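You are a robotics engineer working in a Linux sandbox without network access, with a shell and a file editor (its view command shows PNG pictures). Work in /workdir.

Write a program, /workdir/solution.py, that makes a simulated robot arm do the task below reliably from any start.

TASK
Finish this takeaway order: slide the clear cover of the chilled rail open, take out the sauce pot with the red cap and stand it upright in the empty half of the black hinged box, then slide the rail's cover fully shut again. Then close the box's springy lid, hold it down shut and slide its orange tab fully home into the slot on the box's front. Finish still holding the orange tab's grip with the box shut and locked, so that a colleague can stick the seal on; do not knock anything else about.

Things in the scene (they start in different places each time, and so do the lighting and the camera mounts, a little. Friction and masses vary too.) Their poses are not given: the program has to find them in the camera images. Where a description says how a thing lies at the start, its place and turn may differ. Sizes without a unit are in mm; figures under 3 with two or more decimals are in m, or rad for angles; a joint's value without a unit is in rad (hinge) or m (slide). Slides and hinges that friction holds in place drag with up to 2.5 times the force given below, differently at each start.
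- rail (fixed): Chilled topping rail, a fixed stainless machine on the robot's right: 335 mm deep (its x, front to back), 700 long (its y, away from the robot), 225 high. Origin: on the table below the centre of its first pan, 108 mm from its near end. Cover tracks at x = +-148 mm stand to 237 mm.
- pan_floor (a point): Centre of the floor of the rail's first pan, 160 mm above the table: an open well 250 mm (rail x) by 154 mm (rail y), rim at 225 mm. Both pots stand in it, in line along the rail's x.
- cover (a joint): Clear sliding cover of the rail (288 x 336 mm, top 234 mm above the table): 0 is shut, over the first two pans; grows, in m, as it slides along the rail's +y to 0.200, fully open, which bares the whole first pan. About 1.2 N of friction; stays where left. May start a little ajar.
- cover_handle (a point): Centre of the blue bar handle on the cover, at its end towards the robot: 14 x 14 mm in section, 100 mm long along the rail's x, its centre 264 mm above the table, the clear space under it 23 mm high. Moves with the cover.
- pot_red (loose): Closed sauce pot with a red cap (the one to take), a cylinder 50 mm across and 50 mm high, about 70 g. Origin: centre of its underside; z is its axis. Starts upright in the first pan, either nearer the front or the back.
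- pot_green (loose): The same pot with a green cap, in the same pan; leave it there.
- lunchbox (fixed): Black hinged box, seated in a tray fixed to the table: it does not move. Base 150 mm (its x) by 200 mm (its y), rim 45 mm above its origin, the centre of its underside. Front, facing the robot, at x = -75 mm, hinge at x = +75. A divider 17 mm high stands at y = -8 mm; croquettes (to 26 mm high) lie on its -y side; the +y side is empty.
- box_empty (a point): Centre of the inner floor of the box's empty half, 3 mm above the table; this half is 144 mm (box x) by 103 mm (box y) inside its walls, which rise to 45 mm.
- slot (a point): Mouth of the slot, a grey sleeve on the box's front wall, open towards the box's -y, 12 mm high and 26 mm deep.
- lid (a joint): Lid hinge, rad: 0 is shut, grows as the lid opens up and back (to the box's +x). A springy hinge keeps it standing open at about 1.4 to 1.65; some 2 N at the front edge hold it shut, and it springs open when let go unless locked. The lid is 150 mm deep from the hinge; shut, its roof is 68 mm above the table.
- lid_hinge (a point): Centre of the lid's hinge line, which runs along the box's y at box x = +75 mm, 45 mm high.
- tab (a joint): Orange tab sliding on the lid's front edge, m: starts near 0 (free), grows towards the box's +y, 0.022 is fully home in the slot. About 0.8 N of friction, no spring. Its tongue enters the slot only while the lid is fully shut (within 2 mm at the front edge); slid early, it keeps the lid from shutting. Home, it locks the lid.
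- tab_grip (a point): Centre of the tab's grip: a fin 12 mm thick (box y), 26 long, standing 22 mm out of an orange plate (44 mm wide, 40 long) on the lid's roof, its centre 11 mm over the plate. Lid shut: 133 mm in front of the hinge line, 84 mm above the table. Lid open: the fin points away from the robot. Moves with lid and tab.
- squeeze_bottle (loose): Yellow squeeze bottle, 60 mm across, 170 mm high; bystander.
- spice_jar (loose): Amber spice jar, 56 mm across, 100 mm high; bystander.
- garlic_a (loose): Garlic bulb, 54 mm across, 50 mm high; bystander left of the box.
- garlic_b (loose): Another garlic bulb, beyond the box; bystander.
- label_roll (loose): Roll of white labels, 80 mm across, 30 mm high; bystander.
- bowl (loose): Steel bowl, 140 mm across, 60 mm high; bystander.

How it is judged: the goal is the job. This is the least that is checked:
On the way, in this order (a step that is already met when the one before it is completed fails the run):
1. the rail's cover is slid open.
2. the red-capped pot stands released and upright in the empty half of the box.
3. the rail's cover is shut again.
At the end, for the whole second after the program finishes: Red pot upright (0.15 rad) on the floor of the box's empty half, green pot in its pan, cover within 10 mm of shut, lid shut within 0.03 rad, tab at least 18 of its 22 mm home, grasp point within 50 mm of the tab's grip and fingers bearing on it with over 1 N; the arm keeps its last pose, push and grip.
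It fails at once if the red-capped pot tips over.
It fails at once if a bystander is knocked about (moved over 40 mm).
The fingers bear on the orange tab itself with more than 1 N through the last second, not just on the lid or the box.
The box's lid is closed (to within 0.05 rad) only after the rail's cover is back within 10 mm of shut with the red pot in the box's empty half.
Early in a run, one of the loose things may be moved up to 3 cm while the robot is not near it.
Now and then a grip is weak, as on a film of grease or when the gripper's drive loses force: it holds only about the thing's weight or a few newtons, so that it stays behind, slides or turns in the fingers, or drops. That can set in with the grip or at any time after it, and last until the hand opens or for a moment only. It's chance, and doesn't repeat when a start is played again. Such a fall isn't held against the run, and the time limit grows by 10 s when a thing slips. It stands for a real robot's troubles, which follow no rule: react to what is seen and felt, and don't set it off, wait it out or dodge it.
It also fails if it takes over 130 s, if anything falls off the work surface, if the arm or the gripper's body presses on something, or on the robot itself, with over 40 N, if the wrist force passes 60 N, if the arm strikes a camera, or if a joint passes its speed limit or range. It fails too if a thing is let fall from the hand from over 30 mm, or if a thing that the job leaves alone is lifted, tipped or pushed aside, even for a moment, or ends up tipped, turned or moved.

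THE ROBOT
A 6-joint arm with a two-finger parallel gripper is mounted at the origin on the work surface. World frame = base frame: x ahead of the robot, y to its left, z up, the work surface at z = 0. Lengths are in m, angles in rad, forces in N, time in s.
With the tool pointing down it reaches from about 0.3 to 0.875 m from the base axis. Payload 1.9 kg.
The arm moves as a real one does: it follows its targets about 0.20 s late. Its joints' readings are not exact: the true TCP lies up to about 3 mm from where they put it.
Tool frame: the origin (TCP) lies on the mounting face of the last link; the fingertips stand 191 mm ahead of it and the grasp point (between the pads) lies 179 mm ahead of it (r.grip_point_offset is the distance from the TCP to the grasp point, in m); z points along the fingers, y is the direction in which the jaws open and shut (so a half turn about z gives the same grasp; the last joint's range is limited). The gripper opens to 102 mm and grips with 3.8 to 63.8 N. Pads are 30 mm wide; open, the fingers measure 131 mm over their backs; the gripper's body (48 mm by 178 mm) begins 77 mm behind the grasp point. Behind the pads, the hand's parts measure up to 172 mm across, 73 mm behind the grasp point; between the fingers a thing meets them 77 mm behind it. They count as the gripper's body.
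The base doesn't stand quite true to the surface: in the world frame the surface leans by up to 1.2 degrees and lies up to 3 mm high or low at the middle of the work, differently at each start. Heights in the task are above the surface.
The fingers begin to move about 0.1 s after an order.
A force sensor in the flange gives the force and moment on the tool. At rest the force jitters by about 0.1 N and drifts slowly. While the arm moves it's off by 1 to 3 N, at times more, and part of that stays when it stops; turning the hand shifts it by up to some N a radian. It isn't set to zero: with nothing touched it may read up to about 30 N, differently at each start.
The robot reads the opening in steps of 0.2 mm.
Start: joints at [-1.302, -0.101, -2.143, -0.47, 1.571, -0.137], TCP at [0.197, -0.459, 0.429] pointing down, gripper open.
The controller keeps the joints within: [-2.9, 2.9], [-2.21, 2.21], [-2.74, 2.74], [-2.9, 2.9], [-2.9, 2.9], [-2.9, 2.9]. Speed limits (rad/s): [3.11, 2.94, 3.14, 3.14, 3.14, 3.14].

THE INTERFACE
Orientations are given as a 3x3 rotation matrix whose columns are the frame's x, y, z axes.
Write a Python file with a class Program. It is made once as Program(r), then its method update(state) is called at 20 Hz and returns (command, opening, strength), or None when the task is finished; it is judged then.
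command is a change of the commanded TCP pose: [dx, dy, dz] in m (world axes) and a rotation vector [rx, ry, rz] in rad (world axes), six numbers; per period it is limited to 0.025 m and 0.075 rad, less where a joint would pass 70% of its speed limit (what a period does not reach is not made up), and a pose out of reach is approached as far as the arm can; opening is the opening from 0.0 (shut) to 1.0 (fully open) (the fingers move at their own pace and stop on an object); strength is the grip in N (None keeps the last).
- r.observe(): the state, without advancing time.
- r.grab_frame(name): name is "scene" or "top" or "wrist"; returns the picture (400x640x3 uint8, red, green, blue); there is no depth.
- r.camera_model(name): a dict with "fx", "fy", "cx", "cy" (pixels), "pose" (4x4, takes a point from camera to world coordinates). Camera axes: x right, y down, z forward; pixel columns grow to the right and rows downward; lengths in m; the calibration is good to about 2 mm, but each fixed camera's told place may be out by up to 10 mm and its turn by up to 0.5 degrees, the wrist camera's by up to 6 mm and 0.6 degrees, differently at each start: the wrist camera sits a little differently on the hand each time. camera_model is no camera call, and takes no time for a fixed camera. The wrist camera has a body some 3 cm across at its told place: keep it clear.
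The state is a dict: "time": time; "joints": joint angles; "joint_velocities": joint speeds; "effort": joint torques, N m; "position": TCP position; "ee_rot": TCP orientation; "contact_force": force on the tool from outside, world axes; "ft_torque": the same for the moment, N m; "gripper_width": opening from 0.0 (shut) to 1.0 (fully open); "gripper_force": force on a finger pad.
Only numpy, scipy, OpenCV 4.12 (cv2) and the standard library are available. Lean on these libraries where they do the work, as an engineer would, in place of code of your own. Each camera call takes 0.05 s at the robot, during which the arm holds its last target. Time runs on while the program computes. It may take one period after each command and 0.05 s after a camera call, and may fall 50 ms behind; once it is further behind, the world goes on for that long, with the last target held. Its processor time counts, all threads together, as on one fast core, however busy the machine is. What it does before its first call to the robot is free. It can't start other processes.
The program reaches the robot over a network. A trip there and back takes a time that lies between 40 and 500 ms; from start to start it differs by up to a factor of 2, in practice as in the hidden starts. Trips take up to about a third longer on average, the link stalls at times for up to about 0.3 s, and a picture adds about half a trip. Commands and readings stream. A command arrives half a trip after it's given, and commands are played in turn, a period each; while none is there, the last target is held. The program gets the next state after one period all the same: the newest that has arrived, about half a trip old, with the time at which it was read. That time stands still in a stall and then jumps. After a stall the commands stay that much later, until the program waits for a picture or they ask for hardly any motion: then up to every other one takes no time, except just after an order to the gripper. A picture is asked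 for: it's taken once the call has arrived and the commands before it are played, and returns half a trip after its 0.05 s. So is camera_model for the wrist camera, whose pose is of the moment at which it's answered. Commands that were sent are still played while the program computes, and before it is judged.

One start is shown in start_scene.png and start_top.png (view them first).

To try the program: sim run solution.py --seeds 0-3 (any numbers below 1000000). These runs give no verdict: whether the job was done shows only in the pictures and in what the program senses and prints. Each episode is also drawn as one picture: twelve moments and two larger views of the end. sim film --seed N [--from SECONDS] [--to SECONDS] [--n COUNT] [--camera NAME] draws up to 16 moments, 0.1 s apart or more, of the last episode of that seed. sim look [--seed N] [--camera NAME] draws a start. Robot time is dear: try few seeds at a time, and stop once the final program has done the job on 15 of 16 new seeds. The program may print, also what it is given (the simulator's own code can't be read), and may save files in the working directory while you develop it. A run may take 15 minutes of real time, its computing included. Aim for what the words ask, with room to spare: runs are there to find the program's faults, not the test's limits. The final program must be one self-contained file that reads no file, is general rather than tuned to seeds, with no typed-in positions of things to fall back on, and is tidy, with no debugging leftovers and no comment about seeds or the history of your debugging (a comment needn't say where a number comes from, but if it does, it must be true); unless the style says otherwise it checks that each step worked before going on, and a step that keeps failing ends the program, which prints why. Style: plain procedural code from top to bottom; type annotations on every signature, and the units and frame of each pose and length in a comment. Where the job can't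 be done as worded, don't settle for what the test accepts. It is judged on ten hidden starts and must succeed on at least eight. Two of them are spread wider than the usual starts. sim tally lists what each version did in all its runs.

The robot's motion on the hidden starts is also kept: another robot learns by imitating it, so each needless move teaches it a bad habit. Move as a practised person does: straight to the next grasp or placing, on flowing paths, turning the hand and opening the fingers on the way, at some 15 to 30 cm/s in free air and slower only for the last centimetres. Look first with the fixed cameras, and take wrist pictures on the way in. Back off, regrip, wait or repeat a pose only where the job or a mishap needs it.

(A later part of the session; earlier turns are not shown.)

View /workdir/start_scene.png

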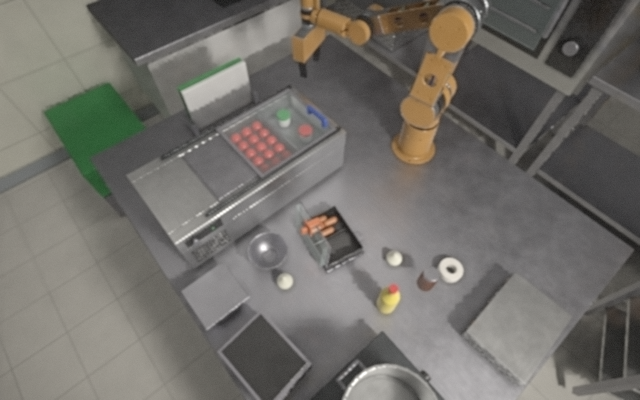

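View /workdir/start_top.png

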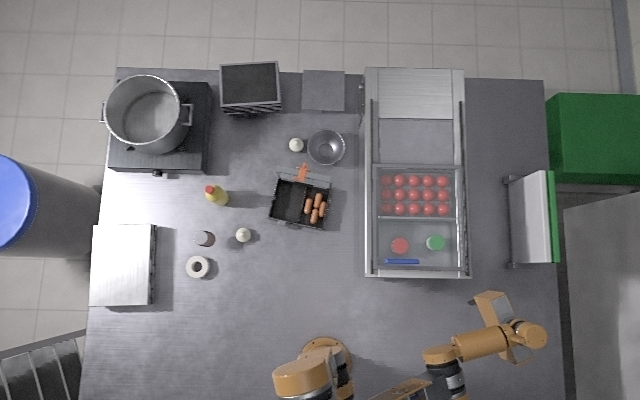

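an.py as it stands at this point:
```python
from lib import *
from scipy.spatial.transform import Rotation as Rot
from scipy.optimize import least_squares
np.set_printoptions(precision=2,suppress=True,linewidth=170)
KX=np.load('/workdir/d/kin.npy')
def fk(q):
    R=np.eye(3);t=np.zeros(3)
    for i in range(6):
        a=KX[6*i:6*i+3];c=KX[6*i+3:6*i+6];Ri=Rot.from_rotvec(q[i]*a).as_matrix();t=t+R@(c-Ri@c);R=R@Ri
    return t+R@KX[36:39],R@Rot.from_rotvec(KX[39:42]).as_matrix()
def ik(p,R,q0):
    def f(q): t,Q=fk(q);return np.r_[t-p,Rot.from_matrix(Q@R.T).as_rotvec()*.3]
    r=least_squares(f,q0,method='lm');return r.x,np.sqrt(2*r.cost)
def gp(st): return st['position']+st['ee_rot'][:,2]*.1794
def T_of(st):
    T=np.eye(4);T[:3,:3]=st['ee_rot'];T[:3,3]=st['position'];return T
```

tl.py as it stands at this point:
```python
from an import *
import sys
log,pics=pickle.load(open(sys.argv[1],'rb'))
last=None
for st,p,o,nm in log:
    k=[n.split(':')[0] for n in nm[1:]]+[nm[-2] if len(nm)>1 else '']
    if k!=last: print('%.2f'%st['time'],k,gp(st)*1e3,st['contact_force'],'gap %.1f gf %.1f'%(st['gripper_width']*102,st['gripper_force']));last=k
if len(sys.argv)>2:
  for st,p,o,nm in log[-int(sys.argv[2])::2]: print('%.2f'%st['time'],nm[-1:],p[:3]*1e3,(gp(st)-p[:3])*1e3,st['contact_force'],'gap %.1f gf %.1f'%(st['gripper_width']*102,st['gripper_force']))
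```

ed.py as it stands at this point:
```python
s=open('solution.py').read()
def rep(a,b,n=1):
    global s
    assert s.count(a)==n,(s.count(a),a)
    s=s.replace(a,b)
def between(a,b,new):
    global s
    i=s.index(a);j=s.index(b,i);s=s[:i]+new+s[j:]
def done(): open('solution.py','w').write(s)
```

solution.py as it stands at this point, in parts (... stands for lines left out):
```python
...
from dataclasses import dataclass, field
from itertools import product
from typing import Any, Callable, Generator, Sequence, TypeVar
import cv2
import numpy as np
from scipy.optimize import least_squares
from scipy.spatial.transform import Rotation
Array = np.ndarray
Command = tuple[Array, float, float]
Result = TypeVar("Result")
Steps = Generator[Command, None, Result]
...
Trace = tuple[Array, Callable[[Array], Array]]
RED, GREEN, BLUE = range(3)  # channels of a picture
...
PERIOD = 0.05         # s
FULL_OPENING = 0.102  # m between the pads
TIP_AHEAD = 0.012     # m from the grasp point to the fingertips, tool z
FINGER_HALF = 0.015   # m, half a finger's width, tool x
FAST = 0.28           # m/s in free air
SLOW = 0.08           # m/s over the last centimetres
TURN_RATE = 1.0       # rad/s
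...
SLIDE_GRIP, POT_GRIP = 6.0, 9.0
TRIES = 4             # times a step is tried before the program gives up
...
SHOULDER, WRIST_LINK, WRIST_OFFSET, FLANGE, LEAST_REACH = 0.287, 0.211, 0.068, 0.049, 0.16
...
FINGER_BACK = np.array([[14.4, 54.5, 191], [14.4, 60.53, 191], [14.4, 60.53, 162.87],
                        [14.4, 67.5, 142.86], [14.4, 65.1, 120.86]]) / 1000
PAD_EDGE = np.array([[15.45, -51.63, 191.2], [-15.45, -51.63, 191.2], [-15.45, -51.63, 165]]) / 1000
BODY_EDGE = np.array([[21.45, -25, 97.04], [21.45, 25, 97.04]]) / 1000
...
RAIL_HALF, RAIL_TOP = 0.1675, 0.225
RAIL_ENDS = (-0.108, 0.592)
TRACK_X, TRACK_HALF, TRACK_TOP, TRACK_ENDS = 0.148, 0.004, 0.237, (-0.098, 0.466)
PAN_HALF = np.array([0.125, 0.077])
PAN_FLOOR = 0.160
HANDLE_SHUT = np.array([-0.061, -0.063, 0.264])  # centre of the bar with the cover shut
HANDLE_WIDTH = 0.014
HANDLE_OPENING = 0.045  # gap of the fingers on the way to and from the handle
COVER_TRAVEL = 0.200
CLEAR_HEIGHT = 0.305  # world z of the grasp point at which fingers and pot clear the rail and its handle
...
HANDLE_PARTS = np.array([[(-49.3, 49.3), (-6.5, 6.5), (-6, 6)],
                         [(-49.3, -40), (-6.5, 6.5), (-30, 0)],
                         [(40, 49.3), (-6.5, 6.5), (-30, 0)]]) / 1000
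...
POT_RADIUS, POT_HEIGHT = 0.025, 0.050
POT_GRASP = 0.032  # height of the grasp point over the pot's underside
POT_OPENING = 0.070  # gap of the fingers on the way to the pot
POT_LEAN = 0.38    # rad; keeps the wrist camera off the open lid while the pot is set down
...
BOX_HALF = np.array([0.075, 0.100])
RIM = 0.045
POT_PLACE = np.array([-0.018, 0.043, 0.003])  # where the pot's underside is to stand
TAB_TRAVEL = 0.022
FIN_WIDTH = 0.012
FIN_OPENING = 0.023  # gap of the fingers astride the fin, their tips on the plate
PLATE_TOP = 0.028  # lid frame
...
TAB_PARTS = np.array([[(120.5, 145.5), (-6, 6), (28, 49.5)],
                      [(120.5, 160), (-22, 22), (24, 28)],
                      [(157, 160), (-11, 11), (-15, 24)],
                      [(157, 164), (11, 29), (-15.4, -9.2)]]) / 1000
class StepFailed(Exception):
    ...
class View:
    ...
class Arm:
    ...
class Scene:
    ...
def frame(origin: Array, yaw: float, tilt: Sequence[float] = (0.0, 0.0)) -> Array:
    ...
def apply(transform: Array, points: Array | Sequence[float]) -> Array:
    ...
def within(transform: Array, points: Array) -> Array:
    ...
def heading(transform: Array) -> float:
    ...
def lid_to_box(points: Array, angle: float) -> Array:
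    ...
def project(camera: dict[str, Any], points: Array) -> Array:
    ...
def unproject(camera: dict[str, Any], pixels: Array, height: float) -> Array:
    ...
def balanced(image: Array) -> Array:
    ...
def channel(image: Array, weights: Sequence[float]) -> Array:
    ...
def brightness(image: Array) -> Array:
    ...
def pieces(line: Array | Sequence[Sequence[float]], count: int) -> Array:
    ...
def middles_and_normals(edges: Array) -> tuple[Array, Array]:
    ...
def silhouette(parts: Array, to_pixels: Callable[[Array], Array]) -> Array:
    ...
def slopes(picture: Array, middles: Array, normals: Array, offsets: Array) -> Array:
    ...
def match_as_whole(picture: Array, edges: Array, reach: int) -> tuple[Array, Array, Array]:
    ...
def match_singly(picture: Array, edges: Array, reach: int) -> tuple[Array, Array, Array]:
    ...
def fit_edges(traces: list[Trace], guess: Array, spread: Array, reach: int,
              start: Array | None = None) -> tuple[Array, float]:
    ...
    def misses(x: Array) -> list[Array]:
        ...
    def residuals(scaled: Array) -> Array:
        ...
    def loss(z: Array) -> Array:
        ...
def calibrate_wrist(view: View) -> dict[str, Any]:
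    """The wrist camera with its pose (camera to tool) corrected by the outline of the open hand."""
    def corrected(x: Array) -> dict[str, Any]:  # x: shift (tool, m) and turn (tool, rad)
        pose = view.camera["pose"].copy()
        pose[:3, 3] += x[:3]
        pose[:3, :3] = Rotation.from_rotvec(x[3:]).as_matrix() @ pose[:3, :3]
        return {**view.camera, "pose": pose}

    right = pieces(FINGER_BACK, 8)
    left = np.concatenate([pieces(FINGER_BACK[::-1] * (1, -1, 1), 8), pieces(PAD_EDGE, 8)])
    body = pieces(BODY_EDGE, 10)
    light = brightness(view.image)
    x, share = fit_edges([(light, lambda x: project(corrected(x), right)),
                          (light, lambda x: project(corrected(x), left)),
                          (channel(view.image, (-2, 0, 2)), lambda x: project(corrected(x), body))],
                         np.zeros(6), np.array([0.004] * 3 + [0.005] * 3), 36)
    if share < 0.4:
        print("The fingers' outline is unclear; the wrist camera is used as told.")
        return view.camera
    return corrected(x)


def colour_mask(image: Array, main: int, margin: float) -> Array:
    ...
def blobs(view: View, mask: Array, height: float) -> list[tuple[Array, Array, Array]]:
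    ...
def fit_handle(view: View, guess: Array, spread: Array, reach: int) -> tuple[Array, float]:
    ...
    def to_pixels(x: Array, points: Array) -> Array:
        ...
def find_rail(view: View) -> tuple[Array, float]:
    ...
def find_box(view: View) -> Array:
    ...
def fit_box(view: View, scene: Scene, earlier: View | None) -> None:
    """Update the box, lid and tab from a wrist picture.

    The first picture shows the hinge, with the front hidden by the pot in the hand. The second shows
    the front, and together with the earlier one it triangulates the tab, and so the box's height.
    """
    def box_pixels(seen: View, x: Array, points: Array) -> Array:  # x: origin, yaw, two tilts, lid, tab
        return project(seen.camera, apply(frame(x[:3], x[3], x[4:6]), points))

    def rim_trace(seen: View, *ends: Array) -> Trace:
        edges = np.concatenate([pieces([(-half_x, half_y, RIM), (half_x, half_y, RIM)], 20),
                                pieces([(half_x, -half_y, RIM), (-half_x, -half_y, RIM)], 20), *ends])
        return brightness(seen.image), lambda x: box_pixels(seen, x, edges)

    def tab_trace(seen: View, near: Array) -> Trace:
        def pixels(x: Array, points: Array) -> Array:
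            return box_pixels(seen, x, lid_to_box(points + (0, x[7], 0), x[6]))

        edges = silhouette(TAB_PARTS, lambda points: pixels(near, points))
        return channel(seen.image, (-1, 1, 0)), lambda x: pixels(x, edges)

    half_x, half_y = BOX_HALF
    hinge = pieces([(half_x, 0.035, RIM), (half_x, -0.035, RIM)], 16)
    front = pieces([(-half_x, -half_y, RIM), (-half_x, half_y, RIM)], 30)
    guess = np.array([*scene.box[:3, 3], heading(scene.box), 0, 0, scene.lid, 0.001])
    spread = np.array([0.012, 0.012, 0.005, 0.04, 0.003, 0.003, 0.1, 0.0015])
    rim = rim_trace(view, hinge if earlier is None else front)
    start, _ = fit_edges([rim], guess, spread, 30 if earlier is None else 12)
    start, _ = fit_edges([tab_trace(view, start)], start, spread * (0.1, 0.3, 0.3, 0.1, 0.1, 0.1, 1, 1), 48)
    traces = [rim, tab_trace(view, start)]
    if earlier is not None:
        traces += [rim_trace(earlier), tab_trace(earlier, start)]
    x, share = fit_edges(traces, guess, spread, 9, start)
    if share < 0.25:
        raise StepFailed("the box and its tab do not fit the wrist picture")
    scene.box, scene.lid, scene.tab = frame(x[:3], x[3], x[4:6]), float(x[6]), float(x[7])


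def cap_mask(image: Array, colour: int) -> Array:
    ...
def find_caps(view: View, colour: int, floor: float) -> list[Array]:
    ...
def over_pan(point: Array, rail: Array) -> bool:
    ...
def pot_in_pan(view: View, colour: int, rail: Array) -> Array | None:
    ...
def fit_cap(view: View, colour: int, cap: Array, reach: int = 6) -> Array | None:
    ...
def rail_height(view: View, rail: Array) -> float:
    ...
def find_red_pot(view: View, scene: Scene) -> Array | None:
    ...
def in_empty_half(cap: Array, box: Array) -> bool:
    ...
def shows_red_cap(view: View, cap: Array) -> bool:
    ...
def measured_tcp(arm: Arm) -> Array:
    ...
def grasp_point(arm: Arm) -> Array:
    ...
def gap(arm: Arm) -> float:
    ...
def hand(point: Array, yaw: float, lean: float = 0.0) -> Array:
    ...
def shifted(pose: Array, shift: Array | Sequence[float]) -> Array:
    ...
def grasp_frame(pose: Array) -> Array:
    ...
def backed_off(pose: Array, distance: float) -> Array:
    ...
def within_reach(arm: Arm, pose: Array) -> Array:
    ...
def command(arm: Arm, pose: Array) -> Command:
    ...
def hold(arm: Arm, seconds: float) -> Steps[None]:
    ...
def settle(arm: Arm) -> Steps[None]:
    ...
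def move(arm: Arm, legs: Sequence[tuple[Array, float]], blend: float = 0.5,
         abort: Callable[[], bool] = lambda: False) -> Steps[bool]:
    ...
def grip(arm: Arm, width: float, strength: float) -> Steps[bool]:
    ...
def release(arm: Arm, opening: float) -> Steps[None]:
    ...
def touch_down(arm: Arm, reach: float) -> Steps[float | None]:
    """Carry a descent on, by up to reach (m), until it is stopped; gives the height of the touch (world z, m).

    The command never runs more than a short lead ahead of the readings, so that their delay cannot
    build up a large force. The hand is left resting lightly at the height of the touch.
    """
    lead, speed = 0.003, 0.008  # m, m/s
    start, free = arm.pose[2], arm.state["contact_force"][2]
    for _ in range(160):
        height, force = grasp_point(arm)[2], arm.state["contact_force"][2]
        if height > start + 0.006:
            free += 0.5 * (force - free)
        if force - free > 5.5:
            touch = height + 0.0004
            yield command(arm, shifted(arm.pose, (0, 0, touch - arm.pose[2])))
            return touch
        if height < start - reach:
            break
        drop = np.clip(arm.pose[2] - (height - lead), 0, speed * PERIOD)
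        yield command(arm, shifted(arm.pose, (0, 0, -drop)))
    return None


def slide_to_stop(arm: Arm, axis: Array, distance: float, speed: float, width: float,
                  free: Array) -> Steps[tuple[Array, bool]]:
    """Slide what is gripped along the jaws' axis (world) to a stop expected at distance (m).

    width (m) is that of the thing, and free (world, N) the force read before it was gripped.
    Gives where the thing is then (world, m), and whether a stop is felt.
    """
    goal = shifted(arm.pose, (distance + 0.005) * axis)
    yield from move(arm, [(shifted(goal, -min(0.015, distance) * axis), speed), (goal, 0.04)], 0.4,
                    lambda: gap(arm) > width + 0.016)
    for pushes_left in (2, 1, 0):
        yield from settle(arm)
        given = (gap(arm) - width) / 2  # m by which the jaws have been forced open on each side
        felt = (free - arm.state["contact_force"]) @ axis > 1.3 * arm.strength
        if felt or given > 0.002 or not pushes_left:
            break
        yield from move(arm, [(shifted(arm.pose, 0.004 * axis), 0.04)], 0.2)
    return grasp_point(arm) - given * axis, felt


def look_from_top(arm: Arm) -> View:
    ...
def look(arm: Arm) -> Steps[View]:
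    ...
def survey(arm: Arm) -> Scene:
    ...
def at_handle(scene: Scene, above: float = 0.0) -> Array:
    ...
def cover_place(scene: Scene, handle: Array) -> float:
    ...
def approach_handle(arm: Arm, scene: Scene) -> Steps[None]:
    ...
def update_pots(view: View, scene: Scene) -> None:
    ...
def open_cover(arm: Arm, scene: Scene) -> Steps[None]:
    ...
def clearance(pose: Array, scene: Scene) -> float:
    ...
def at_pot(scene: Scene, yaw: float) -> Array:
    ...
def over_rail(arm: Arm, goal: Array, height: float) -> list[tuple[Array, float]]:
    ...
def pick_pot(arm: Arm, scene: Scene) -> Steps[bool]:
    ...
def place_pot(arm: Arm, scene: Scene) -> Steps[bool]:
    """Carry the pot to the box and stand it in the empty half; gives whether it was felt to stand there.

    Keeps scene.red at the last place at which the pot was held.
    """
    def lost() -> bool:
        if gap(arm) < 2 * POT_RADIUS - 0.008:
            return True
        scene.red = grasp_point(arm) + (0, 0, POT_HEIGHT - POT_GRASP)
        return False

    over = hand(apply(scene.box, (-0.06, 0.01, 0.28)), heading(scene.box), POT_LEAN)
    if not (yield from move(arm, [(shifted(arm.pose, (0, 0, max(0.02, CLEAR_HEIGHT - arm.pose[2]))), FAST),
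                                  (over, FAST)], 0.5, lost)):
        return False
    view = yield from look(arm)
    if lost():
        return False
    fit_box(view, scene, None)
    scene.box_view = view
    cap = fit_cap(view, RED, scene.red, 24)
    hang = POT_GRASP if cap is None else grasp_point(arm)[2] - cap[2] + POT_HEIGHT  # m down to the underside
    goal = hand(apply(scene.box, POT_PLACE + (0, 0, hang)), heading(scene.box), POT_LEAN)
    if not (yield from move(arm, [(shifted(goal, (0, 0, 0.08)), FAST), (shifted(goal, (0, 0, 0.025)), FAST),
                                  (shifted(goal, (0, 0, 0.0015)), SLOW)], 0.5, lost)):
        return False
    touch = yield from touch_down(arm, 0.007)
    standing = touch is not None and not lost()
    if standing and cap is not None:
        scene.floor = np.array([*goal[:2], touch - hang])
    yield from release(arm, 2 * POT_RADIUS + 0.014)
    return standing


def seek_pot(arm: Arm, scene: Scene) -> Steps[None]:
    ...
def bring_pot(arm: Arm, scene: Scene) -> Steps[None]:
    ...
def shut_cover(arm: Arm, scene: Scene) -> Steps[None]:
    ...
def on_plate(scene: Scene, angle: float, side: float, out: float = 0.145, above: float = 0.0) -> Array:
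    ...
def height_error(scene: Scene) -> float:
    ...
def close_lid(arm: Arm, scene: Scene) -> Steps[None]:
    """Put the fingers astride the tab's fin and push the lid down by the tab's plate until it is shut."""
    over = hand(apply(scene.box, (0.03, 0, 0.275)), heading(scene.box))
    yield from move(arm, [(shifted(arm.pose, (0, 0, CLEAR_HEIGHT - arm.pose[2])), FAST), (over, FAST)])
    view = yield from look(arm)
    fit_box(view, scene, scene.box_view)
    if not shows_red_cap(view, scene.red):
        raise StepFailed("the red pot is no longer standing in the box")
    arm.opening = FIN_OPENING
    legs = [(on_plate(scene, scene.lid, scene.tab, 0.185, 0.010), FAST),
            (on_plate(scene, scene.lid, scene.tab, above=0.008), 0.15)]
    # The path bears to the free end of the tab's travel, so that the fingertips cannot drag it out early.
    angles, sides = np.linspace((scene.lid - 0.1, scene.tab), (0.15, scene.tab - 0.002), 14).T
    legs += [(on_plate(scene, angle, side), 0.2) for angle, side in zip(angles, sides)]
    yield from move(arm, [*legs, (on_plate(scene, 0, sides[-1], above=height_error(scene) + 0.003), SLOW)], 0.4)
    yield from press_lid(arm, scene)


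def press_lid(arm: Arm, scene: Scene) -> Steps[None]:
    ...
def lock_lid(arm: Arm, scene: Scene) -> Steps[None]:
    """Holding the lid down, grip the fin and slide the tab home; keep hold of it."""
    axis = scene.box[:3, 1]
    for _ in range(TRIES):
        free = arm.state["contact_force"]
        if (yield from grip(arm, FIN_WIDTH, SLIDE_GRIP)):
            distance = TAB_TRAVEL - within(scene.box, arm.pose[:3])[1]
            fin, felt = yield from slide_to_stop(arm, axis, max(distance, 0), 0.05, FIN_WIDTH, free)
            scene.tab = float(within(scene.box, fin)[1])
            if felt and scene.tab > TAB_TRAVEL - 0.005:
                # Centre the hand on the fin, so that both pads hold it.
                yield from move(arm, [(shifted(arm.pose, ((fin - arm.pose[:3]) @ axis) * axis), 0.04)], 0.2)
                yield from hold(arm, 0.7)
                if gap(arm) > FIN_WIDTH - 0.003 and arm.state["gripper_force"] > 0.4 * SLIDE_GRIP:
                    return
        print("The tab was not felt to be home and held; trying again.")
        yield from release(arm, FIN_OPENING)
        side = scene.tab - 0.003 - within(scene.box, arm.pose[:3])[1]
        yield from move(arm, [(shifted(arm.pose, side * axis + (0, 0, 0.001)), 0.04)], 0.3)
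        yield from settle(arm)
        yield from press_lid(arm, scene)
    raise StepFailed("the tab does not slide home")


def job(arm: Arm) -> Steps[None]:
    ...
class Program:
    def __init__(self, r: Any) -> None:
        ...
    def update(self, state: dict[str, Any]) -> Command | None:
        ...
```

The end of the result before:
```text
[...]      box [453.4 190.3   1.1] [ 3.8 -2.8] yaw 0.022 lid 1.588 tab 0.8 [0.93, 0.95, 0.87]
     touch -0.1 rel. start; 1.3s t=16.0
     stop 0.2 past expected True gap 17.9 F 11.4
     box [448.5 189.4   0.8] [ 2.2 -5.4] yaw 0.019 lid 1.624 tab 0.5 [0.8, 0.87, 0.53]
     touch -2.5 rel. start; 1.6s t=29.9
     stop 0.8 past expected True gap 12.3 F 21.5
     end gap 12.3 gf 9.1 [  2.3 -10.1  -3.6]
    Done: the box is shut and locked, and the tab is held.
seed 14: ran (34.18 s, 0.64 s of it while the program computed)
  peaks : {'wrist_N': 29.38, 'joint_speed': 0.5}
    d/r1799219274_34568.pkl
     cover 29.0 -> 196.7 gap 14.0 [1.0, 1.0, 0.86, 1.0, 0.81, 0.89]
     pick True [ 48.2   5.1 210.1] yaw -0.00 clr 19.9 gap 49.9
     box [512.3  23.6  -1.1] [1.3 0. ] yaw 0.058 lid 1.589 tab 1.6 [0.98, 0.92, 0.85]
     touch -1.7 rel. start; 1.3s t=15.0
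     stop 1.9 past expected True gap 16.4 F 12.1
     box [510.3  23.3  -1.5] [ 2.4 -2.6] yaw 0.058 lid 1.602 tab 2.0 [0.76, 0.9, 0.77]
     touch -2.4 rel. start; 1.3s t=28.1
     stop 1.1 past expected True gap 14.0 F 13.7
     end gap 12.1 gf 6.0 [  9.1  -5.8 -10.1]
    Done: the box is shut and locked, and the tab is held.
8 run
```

```bash
cd /workdir; cat > t6.py <<'E'
from an import *
import sys
np.set_printoptions(precision=1)
for f in sorted(glob.glob('d/r1799*'))[-int(sys.argv[1]):]:
    log,pics=pickle.load(open(f,'rb'));out={};base={}
    for st,p,o,nm in log:
        k=nm[1].split(':')[0] if len(nm)>1 else 'end'
        if st['gripper_force']==0 or not base: base['b']=st['contact_force']
        d=st['contact_force']-base['b']
        if np.linalg.norm(d)>np.linalg.norm(out.get(k,0)): out[k]=d
    print(f[-9:],{k[:5]:str(v) for k,v in out.items() if np.linalg.norm(v)>1},'q3min %.2f'%min(l[0]['joints'][2] for l in log),'mingf',min([round(l[0]['gripper_force'],1) for l in log if 'place_pot' in ''.join(l[3]) and l[2]==0]))
E
python3 t6.py 8; OMP_NUM_THREADS=1 python3 t5.py 25; python3 tl.py $(ls d/r*_34568.pkl) | cut -c1-150
```

```bash
cd /workdir; sim film --seed 13 --from 13.5 --to 19 --n 12 --camera wrist; sim film --seed 13 --from 27 --to 35 --n 12 --camera scene
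```

```text
29864.pkl {'open_': '[-4.8  6.5 10.3]', 'bring': '[-9.4  1.3  7.2]', 'shut_': '[ 11.8  -6.6 -11.9]', 'close': '[ 12.   -6.5 -10.6]', 'lock_': '[-19.   -5.7  22.5]', 'end': '[ 6.9 -7.  -0.9]'} q3min -2.61 mingf 9.0
34057.pkl {'open_': '[-2.5  2.4  8.5]', 'bring': '[ 7.4 -4.2  7.1]', 'shut_': '[12.9  2.8  1.7]', 'close': '[12.4  2.   3.4]', 'lock_': '[-17.5   0.6  19.9]', 'end': '[-4.7 -8.7  3.3]'} q3min -2.40 mingf 9.0
34692.pkl {'open_': '[-1.5  3.5  8.5]', 'bring': '[-0.6 -5.8  7.1]', 'shut_': '[12.  -4.1  5.1]', 'close': '[11.9 -4.2  5.2]', 'lock_': '[-14.6 -15.5   9.8]', 'end': '[-7.6 -7.9  5.5]'} q3min -2.41 mingf 9.0
36727.pkl {'open_': '[-3.5 11.6  4.1]', 'bring': '[-4.2  5.3  9.8]', 'shut_': '[-4.7  5.2 12.3]', 'close': '[12.  -3.6  4.5]', 'lock_': '[-20.6  -0.8  25.8]', 'end': '[-2.3 -9.1  4.6]'} q3min -2.32 mingf 9.0
32815.pkl {'open_': '[-3.7  7.1  9.7]', 'bring': '[-0.7 -0.5 10. ]', 'shut_': '[ 11.6  -7.4 -11.2]', 'close': '[11.2 -7.2 -9.7]', 'lock_': '[-21.9  -1.7  26.3]', 'end': '[ 4.2 -7.7  0.5]'} q3min -2.46 mingf 9.0
31765.pkl {'open_': '[-3.   9.5  8. ]', 'bring': '[-1.7  5.4  6.3]', 'shut_': '[12.2 -6.9 -9.2]', 'close': '[12.1 -8.4 -7.6]', 'lock_': '[-19.9  -1.2  23.2]', 'end': '[ 2.8 -7.7  1. ]'} q3min -2.50 mingf 9.0
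37153.pkl {'open_': '[-2.6 10.2  5.1]', 'bring': '[ -2.8 -11.2  10.1]', 'shut_': '[ -3.2 -11.4  11. ]', 'close': '[11.2 -3.7  3.5]', 'lock_': '[-14.3  -1.4  20.9]', 'end': '[ -5.  -10.1   6.8]'} q3min -2.58 mingf 9.0
34568.pkl {'open_': '[-4.6  9.4  5.7]', 'bring': '[0.4 0.  8.5]', 'shut_': '[13.1 -6.6 -8.2]', 'close': '[13.3 -6.6 -7.7]', 'lock_': '[-18.7   1.7  24. ]', 'end': '[-0.3 -4.5  1.1]'} q3min -2.61 mingf 9.0
34568.pkl handle [0.3 3.9 4.3 5.4] 0.77 box [2.  0.3 0.6 0.5 0.1 0.4 2.5 6.4 0.3] top [0.7 5.  0. ] cal 0.2
37153.pkl handle [0.6 3.8 3.9 5.6] 0.82 box [4.9 1.  0.8 0.1 0.2 0.3 3.2 1.5 0.5] top [0.7 0.  0. ] cal 0.2
31765.pkl handle [ 0.8  4.2  3.6 16.3] 0.65 box [ 4.1  0.3  1.1  2.8  0.1  0.4  3.1 15.7  0.5] top [ 0.5  5.  87.3] cal 0.1
32815.pkl handle [1.3 3.2 6.  9.5] 0.68 box [6.4 3.6 8.4 0.4 0.1 0.2 3.  2.9 0.4] top [0.3 0.  0. ] cal 0.3
36727.pkl handle [0.5 3.  4.8 4.1] 0.78 box [ 6.2  1.5  6.9  3.1  0.6  1.3  5.9 16.1  0.3] top [0.8 0.  0. ] cal 0.2
The fingers' outline is unclear; the wrist camera is used as told.
The fingers' outline is unclear; the wrist camera is used as told.
34692.pkl handle [0.6 2.2 4.8 8. ] 0.8 box [5.5 1.3 6.5 0.6 0.2 0.2 3.  3.7 0.4] top [ 0.4  5.  87.3] cal 2.9
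34057.pkl handle [0.8 2.7 4.5 9.6] 0.71 box [2.8 0.1 1.4 0.1 0.1 0.3 2.7 2.4 0.5] top [1.3 0.  0. ] cal 0.9
29864.pkl handle [0.7 5.  3.4 6.8] 0.82 box [3.2 1.3 0.8 0.2 0.1 0.3 2.3 1.7 0.4] top [0.2 5.  0. ] cal 0.3
33480.pkl handle [0.7 3.1 5.9 4.1] 0.76 box [2.6 0.7 2.3 0.5 0.3 1.  3.2 8.2 0.9] top [ 0.5  5.  43.6] cal 0.1
36302.pkl handle [1.1 4.1 7.2 4.4] 0.56 box [5.6 4.5 7.  0.5 0.2 0.4 2.9 5.9 0.3] top [ 0.7  0.  43.6] cal 0.3
34482.pkl handle [0.5 4.1 3.5 3.3] 0.85 box [ 0.8  0.5  3.3  1.9  0.5  0.6  6.6 12.9  0.5] top [1. 0. 0.] cal 0.3
32888.pkl handle [0.5 4.9 4.4 5.1] 0.75 box [ 2.6  8.7  1.8  1.6  0.3  0.3  5.8 10.7  0.5] top [0.5 0.  0. ] cal 0.1
02406.pkl handle [0.4 1.7 3.9 3.6] 0.82 box [2.1 0.2 1.4 0.2 0.1 0.3 6.  2.8 0.3] top [0.5 0.  0. ] cal 0.1
0.00 ['approach_handle', 'move', 'approach_handle:702'] [ 197.34 -459.21  249.61] [ 3.55  2.56 -1.35] gap 102.0 gf 0.0
2.52 ['approach_handle', 'look', 'hold', 'look:668'] [ 351.62 -365.42  342.34] [ 3.57  3.6  -1.35] gap 44.9 gf 0.0
2.77 ['approach_handle', 'move', 'approach_handle:713'] [ 390.15 -340.78  351.79] [ 3.69  3.15 -1.15] gap 44.9 gf 0.0
4.14 ['open_cover', 'open_cover', 'grip', 'open_cover:727'] [ 399.25 -344.37  292.36] [ 2.6   2.45 -2.22] gap 44.9 gf 0.0
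4.65 ['open_cover', 'open_cover', 'move', 'open_cover:728'] [ 398.87 -347.28  265.42] [3.34 4.77 1.51] gap 14.0 gf 6.0
5.90 ['open_cover', 'open_cover', 'settle', 'open_cover:730'] [ 526.1  -338.03  265.53] [-0.06 10.2   5.55] gap 14.0 gf 6.0
6.45 ['open_cover', 'open_cover', 'release', 'hold', 'release:616'] [ 565.95 -334.99  265.47] [0.3  6.78 4.64] gap 14.0 gf 6.0
6.64 ['bring_pot', 'pick_pot', 'pick_pot', 'move', 'pick_pot:787'] [ 566.15 -334.97  265.47] [0.2  6.68 4.71] gap 14.0 gf 6.0
7.81 ['bring_pot', 'pick_pot', 'pick_pot', 'look', 'hold', 'look:668'] [ 482.86 -383.13  314.93] [ 3.11  3.32 -1.07] gap 44.9 gf 0.0
8.06 ['bring_pot', 'pick_pot', 'pick_pot', 'move', 'pick_pot:798'] [ 449.17 -401.3   317.52] [ 2.8   2.59 -1.36] gap 44.9 gf 0.0
9.62 ['bring_pot', 'pick_pot', 'pick_pot', 'grip', 'pick_pot:800'] [ 444.62 -444.48  213.02] [ 3.02  2.87 -1.52] gap 70.0 gf 0.0
10.06 ['bring_pot', 'place_pot', 'move', 'place_pot:819'] [ 446.28 -452.7   196.76] [ 4.35  4.93 -0.48] gap 49.9 gf 10.7
12.67 ['bring_pot', 'place_pot', 'look', 'hold', 'look:668'] [441.94 -30.13 285.37] [ 4.35  2.74 -0.78] gap 49.9 gf 9.0
12.91 ['bring_pot', 'place_pot', 'move', 'place_pot:830'] [440.45  19.02 282.17] [ 4.43  4.03 -1.92] gap 49.9 gf 9.0
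15.02 ['bring_pot', 'place_pot', 'touch_down', 'touch_down', 'touch_down:1018'] [490.11  65.62  51.48] [ 4.33  2.49 -1.76] gap 49.9 gf 9.0
16.34 ['bring_pot', 'place_pot', 'release', 'hold', 'release:616'] [492.74  65.49  35.86] [3.26 3.57 6.5 ] gap 49.9 gf 9.0
16.57 ['shut_cover', 'move', 'shut_cover:876'] [492.99  65.48  35.74] [3.58 3.66 6.65] gap 49.9 gf 9.0
19.86 ['shut_cover', 'grip', 'shut_cover:880'] [ 565.28 -331.21  283.39] [ 3.61  2.37 -1.61] gap 64.0 gf 0.0
20.56 ['shut_cover', 'slide_to_stop', 'slide_to_stop', 'move', 'slide_to_stop:650'] [ 566.07 -333.9   265.16] [0.55 5.83 2.8 ] gap 14.0 gf 6.0
22.16 ['shut_cover', 'slide_to_stop', 'slide_to_stop', 'settle', 'slide_to_stop:653'] [ 374.86 -349.69  263.65] [  6.26  -3.33 -10.14] gap 14.0 gf 6.0
22.61 ['shut_cover', 'release', 'hold', 'release:616'] [ 366.63 -349.67  264.16] [16.24 -3.78 -9.59] gap 16.4 gf 6.0
22.77 ['close_lid', 'move', 'close_lid:909'] [ 366.5  -349.68  264.16] [16.17 -3.51 -9.17] gap 16.6 gf 6.0
24.96 ['close_lid', 'look', 'hold', 'look:668'] [518.26 -26.83 279.69] [ 5.21  3.15 -1.38] gap 44.9 gf 0.0
25.21 ['close_lid', 'move', 'close_lid:920'] [537.65  16.1  275.13] [ 4.11  3.36 -1.91] gap 44.9 gf 0.0
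28.11 ['close_lid', 'press_lid', 'touch_down', 'touch_down', 'touch_down:1018'] [464.36  21.16 105.77] [ 5.59  2.75 -0.54] gap 22.9 gf 0.7
29.45 ['lock_lid', 'lock_lid', 'grip', 'lock_lid:945'] [455.62  19.72  83.56] [-4.06  3.63 10.31] gap 22.9 gf 5.7
29.85 ['lock_lid', 'lock_lid', 'slide_to_stop', 'slide_to_stop', 'move', 'slide_to_stop:650'] [455.65  19.1   83.41] [-2.1   2.24 11.61] gap 16.9 gf 9
30.84 ['lock_lid', 'lock_lid', 'slide_to_stop', 'slide_to_stop', 'settle', 'slide_to_stop:653'] [455.03  36.68  84.89] [ 9.97  0.8  -1.94] gap 12.1 gf
31.69 ['lock_lid', 'lock_lid', 'move', 'lock_lid:951'] [454.79  43.96  85.31] [10.12 -9.26 -1.88] gap 14.0 gf 6.0
31.93 ['lock_lid', 'lock_lid', 'hold', 'lock_lid:952'] [454.79  43.96  85.31] [10.35 -9.18 -1.95] gap 14.0 gf 6.0
32.62 [''] [454.87  42.3   85.15] [ 5.05 -2.2   0.18] gap 12.1 gf 6.0
```

```text
picture: /workdir/pics/part_0_13.png
picture: /workdir/pics/part_1_13.png
```

View /workdir/pics/part_0_13.png

View /workdir/pics/part_1_13.png

```bash
cd /workdir; python3 tl.py $(ls d/r*_32815.pkl) 110 | tail -55 | head -32; python3 -c "
from an import *
ims=[]
for k in ('34692','34057','32888'):
    log,pics=pickle.load(open(sorted(glob.glob('d/r*_%s.pkl'%k))[0],'rb'));ims+=[pics[1][1],pics[4][1]]
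save('a',mont(ims,2))"
```

View /workdir/d/a.png

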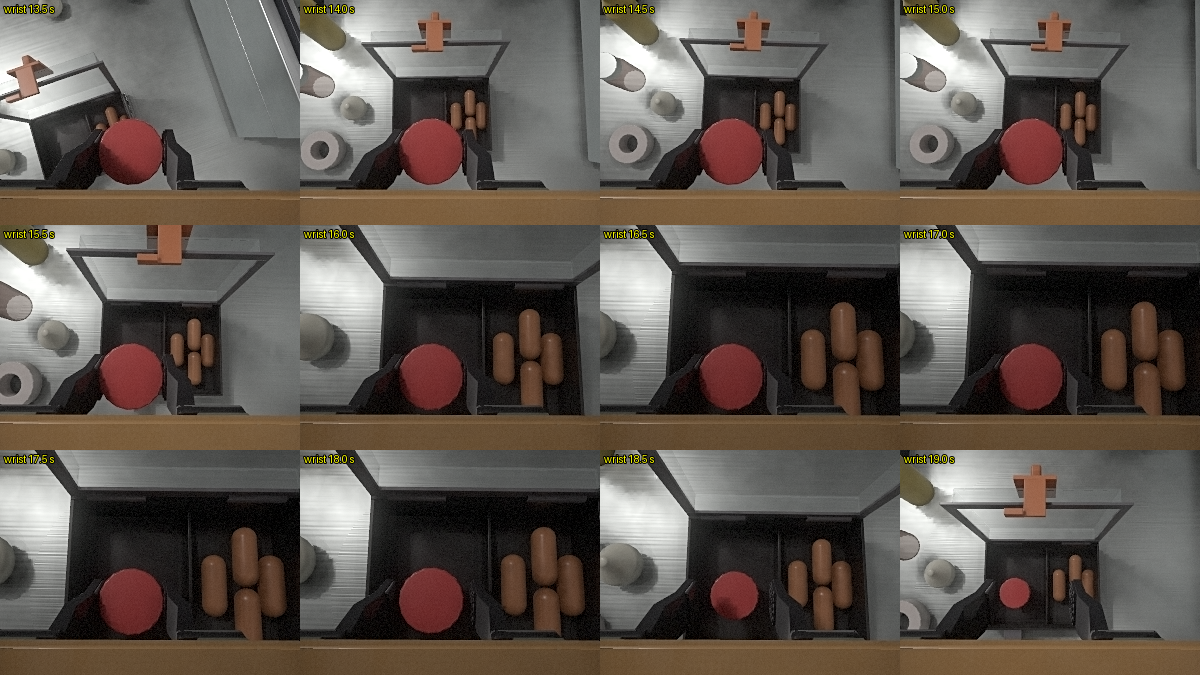

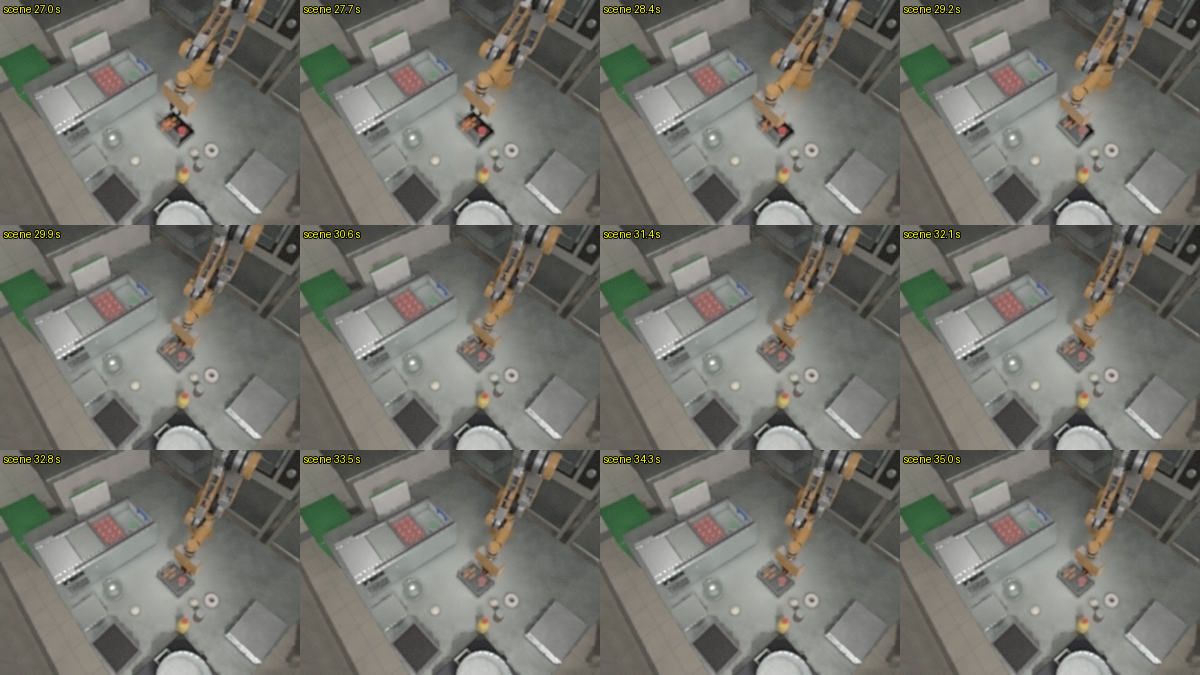

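```text
29.42 ['move:593'] [550.69  31.76 141.34] [93.58 12.47 57.38] [ 0.21  4.82 -2.92] gap 22.9 gf 0.4
29.52 ['move:593'] [540.03  30.41 124.89] [85.74 11.57 69.5 ] [ 0.23  4.32 -1.74] gap 22.9 gf 0.5
29.60 ['move:593'] [532.26  29.41 109.48] [78.5  10.71 79.29] [-0.67  4.77 -1.8 ] gap 22.9 gf 0.5
29.71 ['move:593'] [527.61  28.83  97.96] [64.64  8.99 80.89] [-0.58  5.49 -1.42] gap 22.9 gf 0.6
29.82 ['move:593'] [525.08  28.55  90.53] [50.29  7.16 75.72] [-1.27  5.45 -0.1 ] gap 22.9 gf 0.7
29.92 ['move:593'] [523.77  28.4   86.47] [37.74  5.55 66.01] [-1.19  5.3  -0.72] gap 22.9 gf 0.8
29.99 ['move:593'] [523.38  28.36  85.28] [29.12  4.44 56.21] [-1.75  5.86  0.28] gap 22.9 gf 0.9
30.11 ['touch_down:638'] [523.36  28.36  85.22] [17.47  3.01 38.06] [-0.95  6.05 -1.5 ] gap 22.9 gf 0.7
30.20 ['touch_down:638'] [523.36  28.36  85.22] [10.86  2.2  25.19] [-0.48  4.69 -2.18] gap 22.9 gf 0.7
30.25 ['touch_down:638'] [523.36  28.36  85.22] [ 8.17  1.85 19.35] [ 0.1   4.48 -2.19] gap 22.9 gf 0.7
30.41 ['touch_down:638'] [523.36  28.36  85.22] [3.   1.15 6.94] [ 0.66  5.29 -1.89] gap 22.9 gf 0.7
30.50 ['touch_down:638'] [523.36  28.36  85.22] [1.61 0.81 3.42] [-0.07  5.49 -2.35] gap 22.9 gf 0.7
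30.62 ['touch_down:638'] [523.36  28.36  84.42] [0.98 0.51 2.58] [ 0.43  5.93 -1.79] gap 22.9 gf 0.7
30.71 ['touch_down:638'] [523.36  28.36  83.62] [0.81 0.37 2.99] [ 0.43  5.77 -1.55] gap 22.9 gf 0.7
30.77 ['touch_down:638'] [523.36  28.36  83.38] [0.69 0.25 3.  ] [-0.05  5.69 -1.37] gap 22.9 gf 0.7
30.92 ['touch_down:638'] [523.36  28.36  82.91] [0.45 0.08 3.  ] [ 0.09  5.55 -1.12] gap 22.9 gf 0.7
30.98 ['touch_down:638'] [523.36  28.36  82.73] [0.41 0.05 3.  ] [ 0.22  5.43 -1.03] gap 22.9 gf 0.8
31.12 ['touch_down:638'] [523.36  28.36  82.08] [ 0.23 -0.    2.67] [-0.39  5.62 -1.18] gap 22.9 gf 0.8
31.20 ['touch_down:638'] [523.36  28.36  81.28] [ 0.1  -0.02  2.76] [-0.62  5.59 -1.47] gap 22.9 gf 0.8
31.25 ['touch_down:638'] [523.36  28.36  80.73] [ 0.04 -0.02  3.  ] [-0.71  5.19 -1.61] gap 22.9 gf 0.8
31.38 ['touch_down:638'] [523.36  28.36  80.2 ] [-0.04 -0.05  3.  ] [-1.87  5.46 -0.95] gap 22.9 gf 1.1
31.50 ['touch_down:638'] [523.36  28.36  79.75] [-0.1  -0.07  3.  ] [-3.03  5.56 -0.65] gap 22.9 gf 1.2
31.59 ['touch_down:638'] [523.36  28.36  79.19] [-0.19 -0.1   3.  ] [-3.97  5.32  0.2 ] gap 22.9 gf 1.6
31.69 ['grip:605'] [523.36  28.36  82.3 ] [-0.14 -0.31 -0.65] [-9.71  4.47  7.21] gap 22.9 gf 5.1
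31.82 ['grip:605'] [523.36  28.36  82.3 ] [-0.1  -0.55 -1.15] [-15.54   3.99  14.18] gap 22.9 gf 8.6
31.88 ['grip:605'] [523.36  28.36  82.3 ] [-0.1  -0.64 -1.36] [-18.25   3.71  17.5 ] gap 22.9 gf 10.2
32.00 ['grip:605'] [523.36  28.36  82.3 ] [-0.08 -0.77 -1.71] [-22.29   3.15  22.63] gap 22.9 gf 12.7
32.12 ['move:593'] [523.35  28.42  82.3 ] [ 0.11 -0.93 -1.16] [-11.32   1.71  14.72] gap 21.0 gf 8.4
32.22 ['move:593'] [523.25  29.42  82.3 ] [ 0.38 -1.6  -0.36] [-2.12  6.18  1.66] gap 11.9 gf 8.1
32.32 ['move:593'] [522.92  32.44  82.3 ] [ 0.7  -4.59 -0.21] [ 1.08  4.71 -1.  ] gap 12.1 gf 8.9
32.41 ['move:593'] [522.44  36.89  82.3 ] [ 1.18 -9.01 -0.17] [ 1.45  4.18 -1.26] gap 12.1 gf 9.0
32.52 ['move:593'] [521.96  41.33  82.3 ] [  1.67 -13.41  -0.03] [ 2.91  4.16 -3.15] gap 12.1 gf 8.7
```

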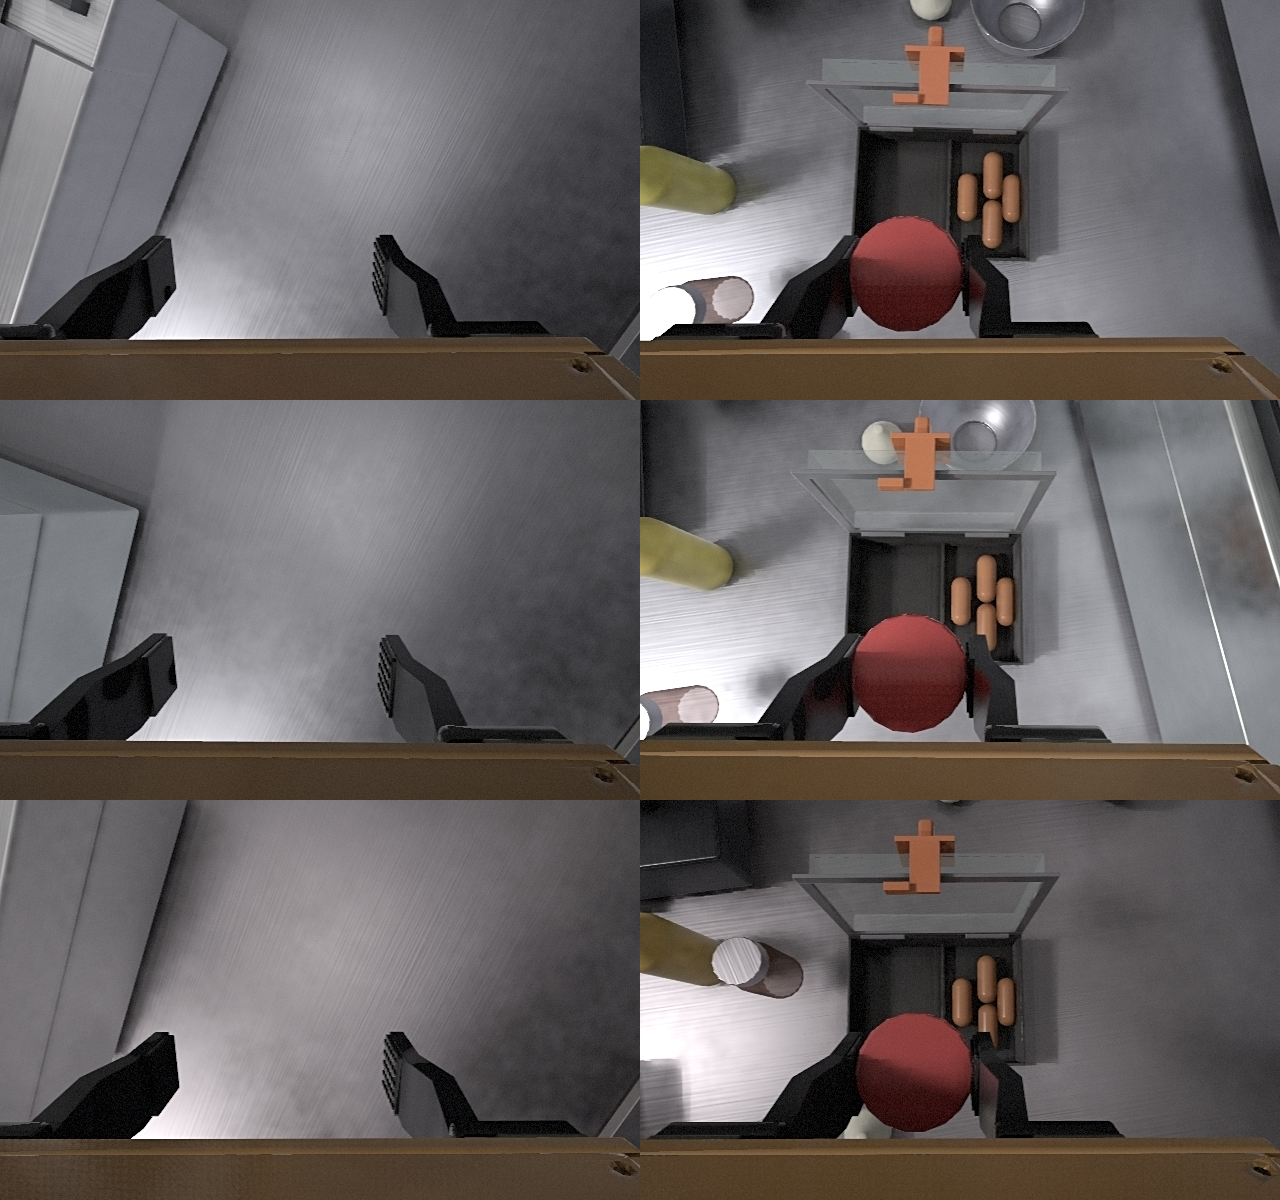

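```bash
cd /workdir; python3 - <<'E'
from ed import *
rep("lead, speed = 0.003, 0.008","lead, speed = 0.0022, 0.007")
rep("force - free > 5.5","force - free > 5.0")
rep("height_error(scene) + 0.003)","height_error(scene) + 0.0025)")
rep("(-0.06, 0.01, 0.28)","(-0.052, 0.01, 0.28)")
rep('''        felt = (free - arm.state["contact_force"]) @ axis > 1.3 * arm.strength
''','''        felt = ((free - arm.state["contact_force"]) @ axis > 1.3 * arm.strength
                or (given > 0.0004 and arm.state["gripper_force"] > 0.8 * arm.strength))
''')
rep("scene.tab > TAB_TRAVEL - 0.005","scene.tab > TAB_TRAVEL - 0.003")
between("    x, share = fit_edges([(light, lambda x: project(corrected(x), right))","    if share < 0.4",'''    traces = [(light, lambda x: project(corrected(x), left)),
              (channel(view.image, (-2, 0, 2)), lambda x: project(corrected(x), body)),
              (light, lambda x: project(corrected(x), right))]
    guess, spread = np.zeros(6), np.array([0.004] * 3 + [0.005] * 3)
    start, _ = fit_edges(traces[:2], guess, spread, 36)  # the right finger has the darker background
    x, share = fit_edges(traces, guess, spread, 3, start)
''')
between("    traces = [rim, tab_trace(view, start)]","    if share < 0.25",'''    for reach in (12, 6):
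        traces = [rim, tab_trace(view, x)]
        if earlier is not None:
            traces += [rim_trace(earlier), tab_trace(earlier, x)]
        x, share = fit_edges(traces, guess, spread, reach, x)
''')
rep("start, _ = fit_edges([rim], guess","x, _ = fit_edges([rim], guess")
rep("start, _ = fit_edges([tab_trace(view, start)], start,","x, _ = fit_edges([tab_trace(view, x)], x,")
done()
E
OMP_NUM_THREADS=1 python3 t5.py 25
```

```text
34568.pkl handle [0.3 3.9 4.3 5.4] 0.77 box [2.  0.3 0.6 0.2 0.1 0.2 2.7 2.  0.4] top [0.7 5.  0. ] cal 0.1
37153.pkl handle [0.6 3.8 3.9 5.6] 0.82 box [4.9 1.  0.8 0.1 0.2 0.3 3.4 1.6 0.6] top [0.7 0.  0. ] cal 0.2
31765.pkl handle [ 0.8  4.2  3.6 16.3] 0.65 box [ 4.   0.3  1.   2.6  0.1  0.4  2.9 14.9  0.5] top [ 0.5  5.  87.3] cal 0.1
32815.pkl handle [1.3 3.2 6.  9.5] 0.68 box [6.3 3.6 8.3 0.4 0.1 0.2 3.3 2.8 0.3] top [0.3 0.  0. ] cal 0.3
36727.pkl handle [0.5 3.  4.8 4.1] 0.78 box [ 3.7  1.3  6.2  2.8  0.4  0.8  5.5 15.1  0.3] top [0.8 0.  0. ] cal 0.2
The fingers' outline is unclear; the wrist camera is used as told.
34692.pkl handle [0.6 2.2 4.8 8. ] 0.8 box [3.1 0.5 0.9 0.7 0.1 0.2 3.5 4.3 0.4] top [ 0.4  5.  87.3] cal 2.9
34057.pkl handle [0.8 2.7 4.5 9.6] 0.71 box [2.8 0.1 1.4 0.1 0.1 0.3 2.5 1.8 0.4] top [1.3 0.  0. ] cal 0.9
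29864.pkl handle [0.7 5.  3.4 6.8] 0.82 box [3.1 1.4 0.9 0.2 0.1 0.3 1.9 1.6 0.4] top [0.2 5.  0. ] cal 0.2
33480.pkl handle [0.7 3.1 5.9 4.1] 0.76 box [2.6 0.7 2.4 0.6 0.3 1.1 3.6 7.5 1. ] top [ 0.5  5.  43.6] cal 0.1
36302.pkl handle [1.1 4.1 7.2 4.4] 0.56 box [3.5 1.4 1.4 0.5 0.2 0.4 2.5 5.8 0.3] top [ 0.7  0.  43.6] cal 0.3
34482.pkl handle [0.5 4.1 3.5 3.3] 0.85 box [ 0.9  0.5  3.2  2.   0.5  0.6  7.1 13.1  0.5] top [1. 0. 0.] cal 0.1
32888.pkl handle [0.5 4.9 4.4 5.1] 0.75 box [2.  0.1 1.8 1.4 0.2 0.3 5.6 8.9 0.6] top [0.5 0.  0. ] cal 0.1
02406.pkl handle [0.4 1.7 3.9 3.6] 0.82 box [2.1 0.2 1.4 0.2 0.1 0.4 6.  3.  0.2] top [0.5 0.  0. ] cal 0.1
```

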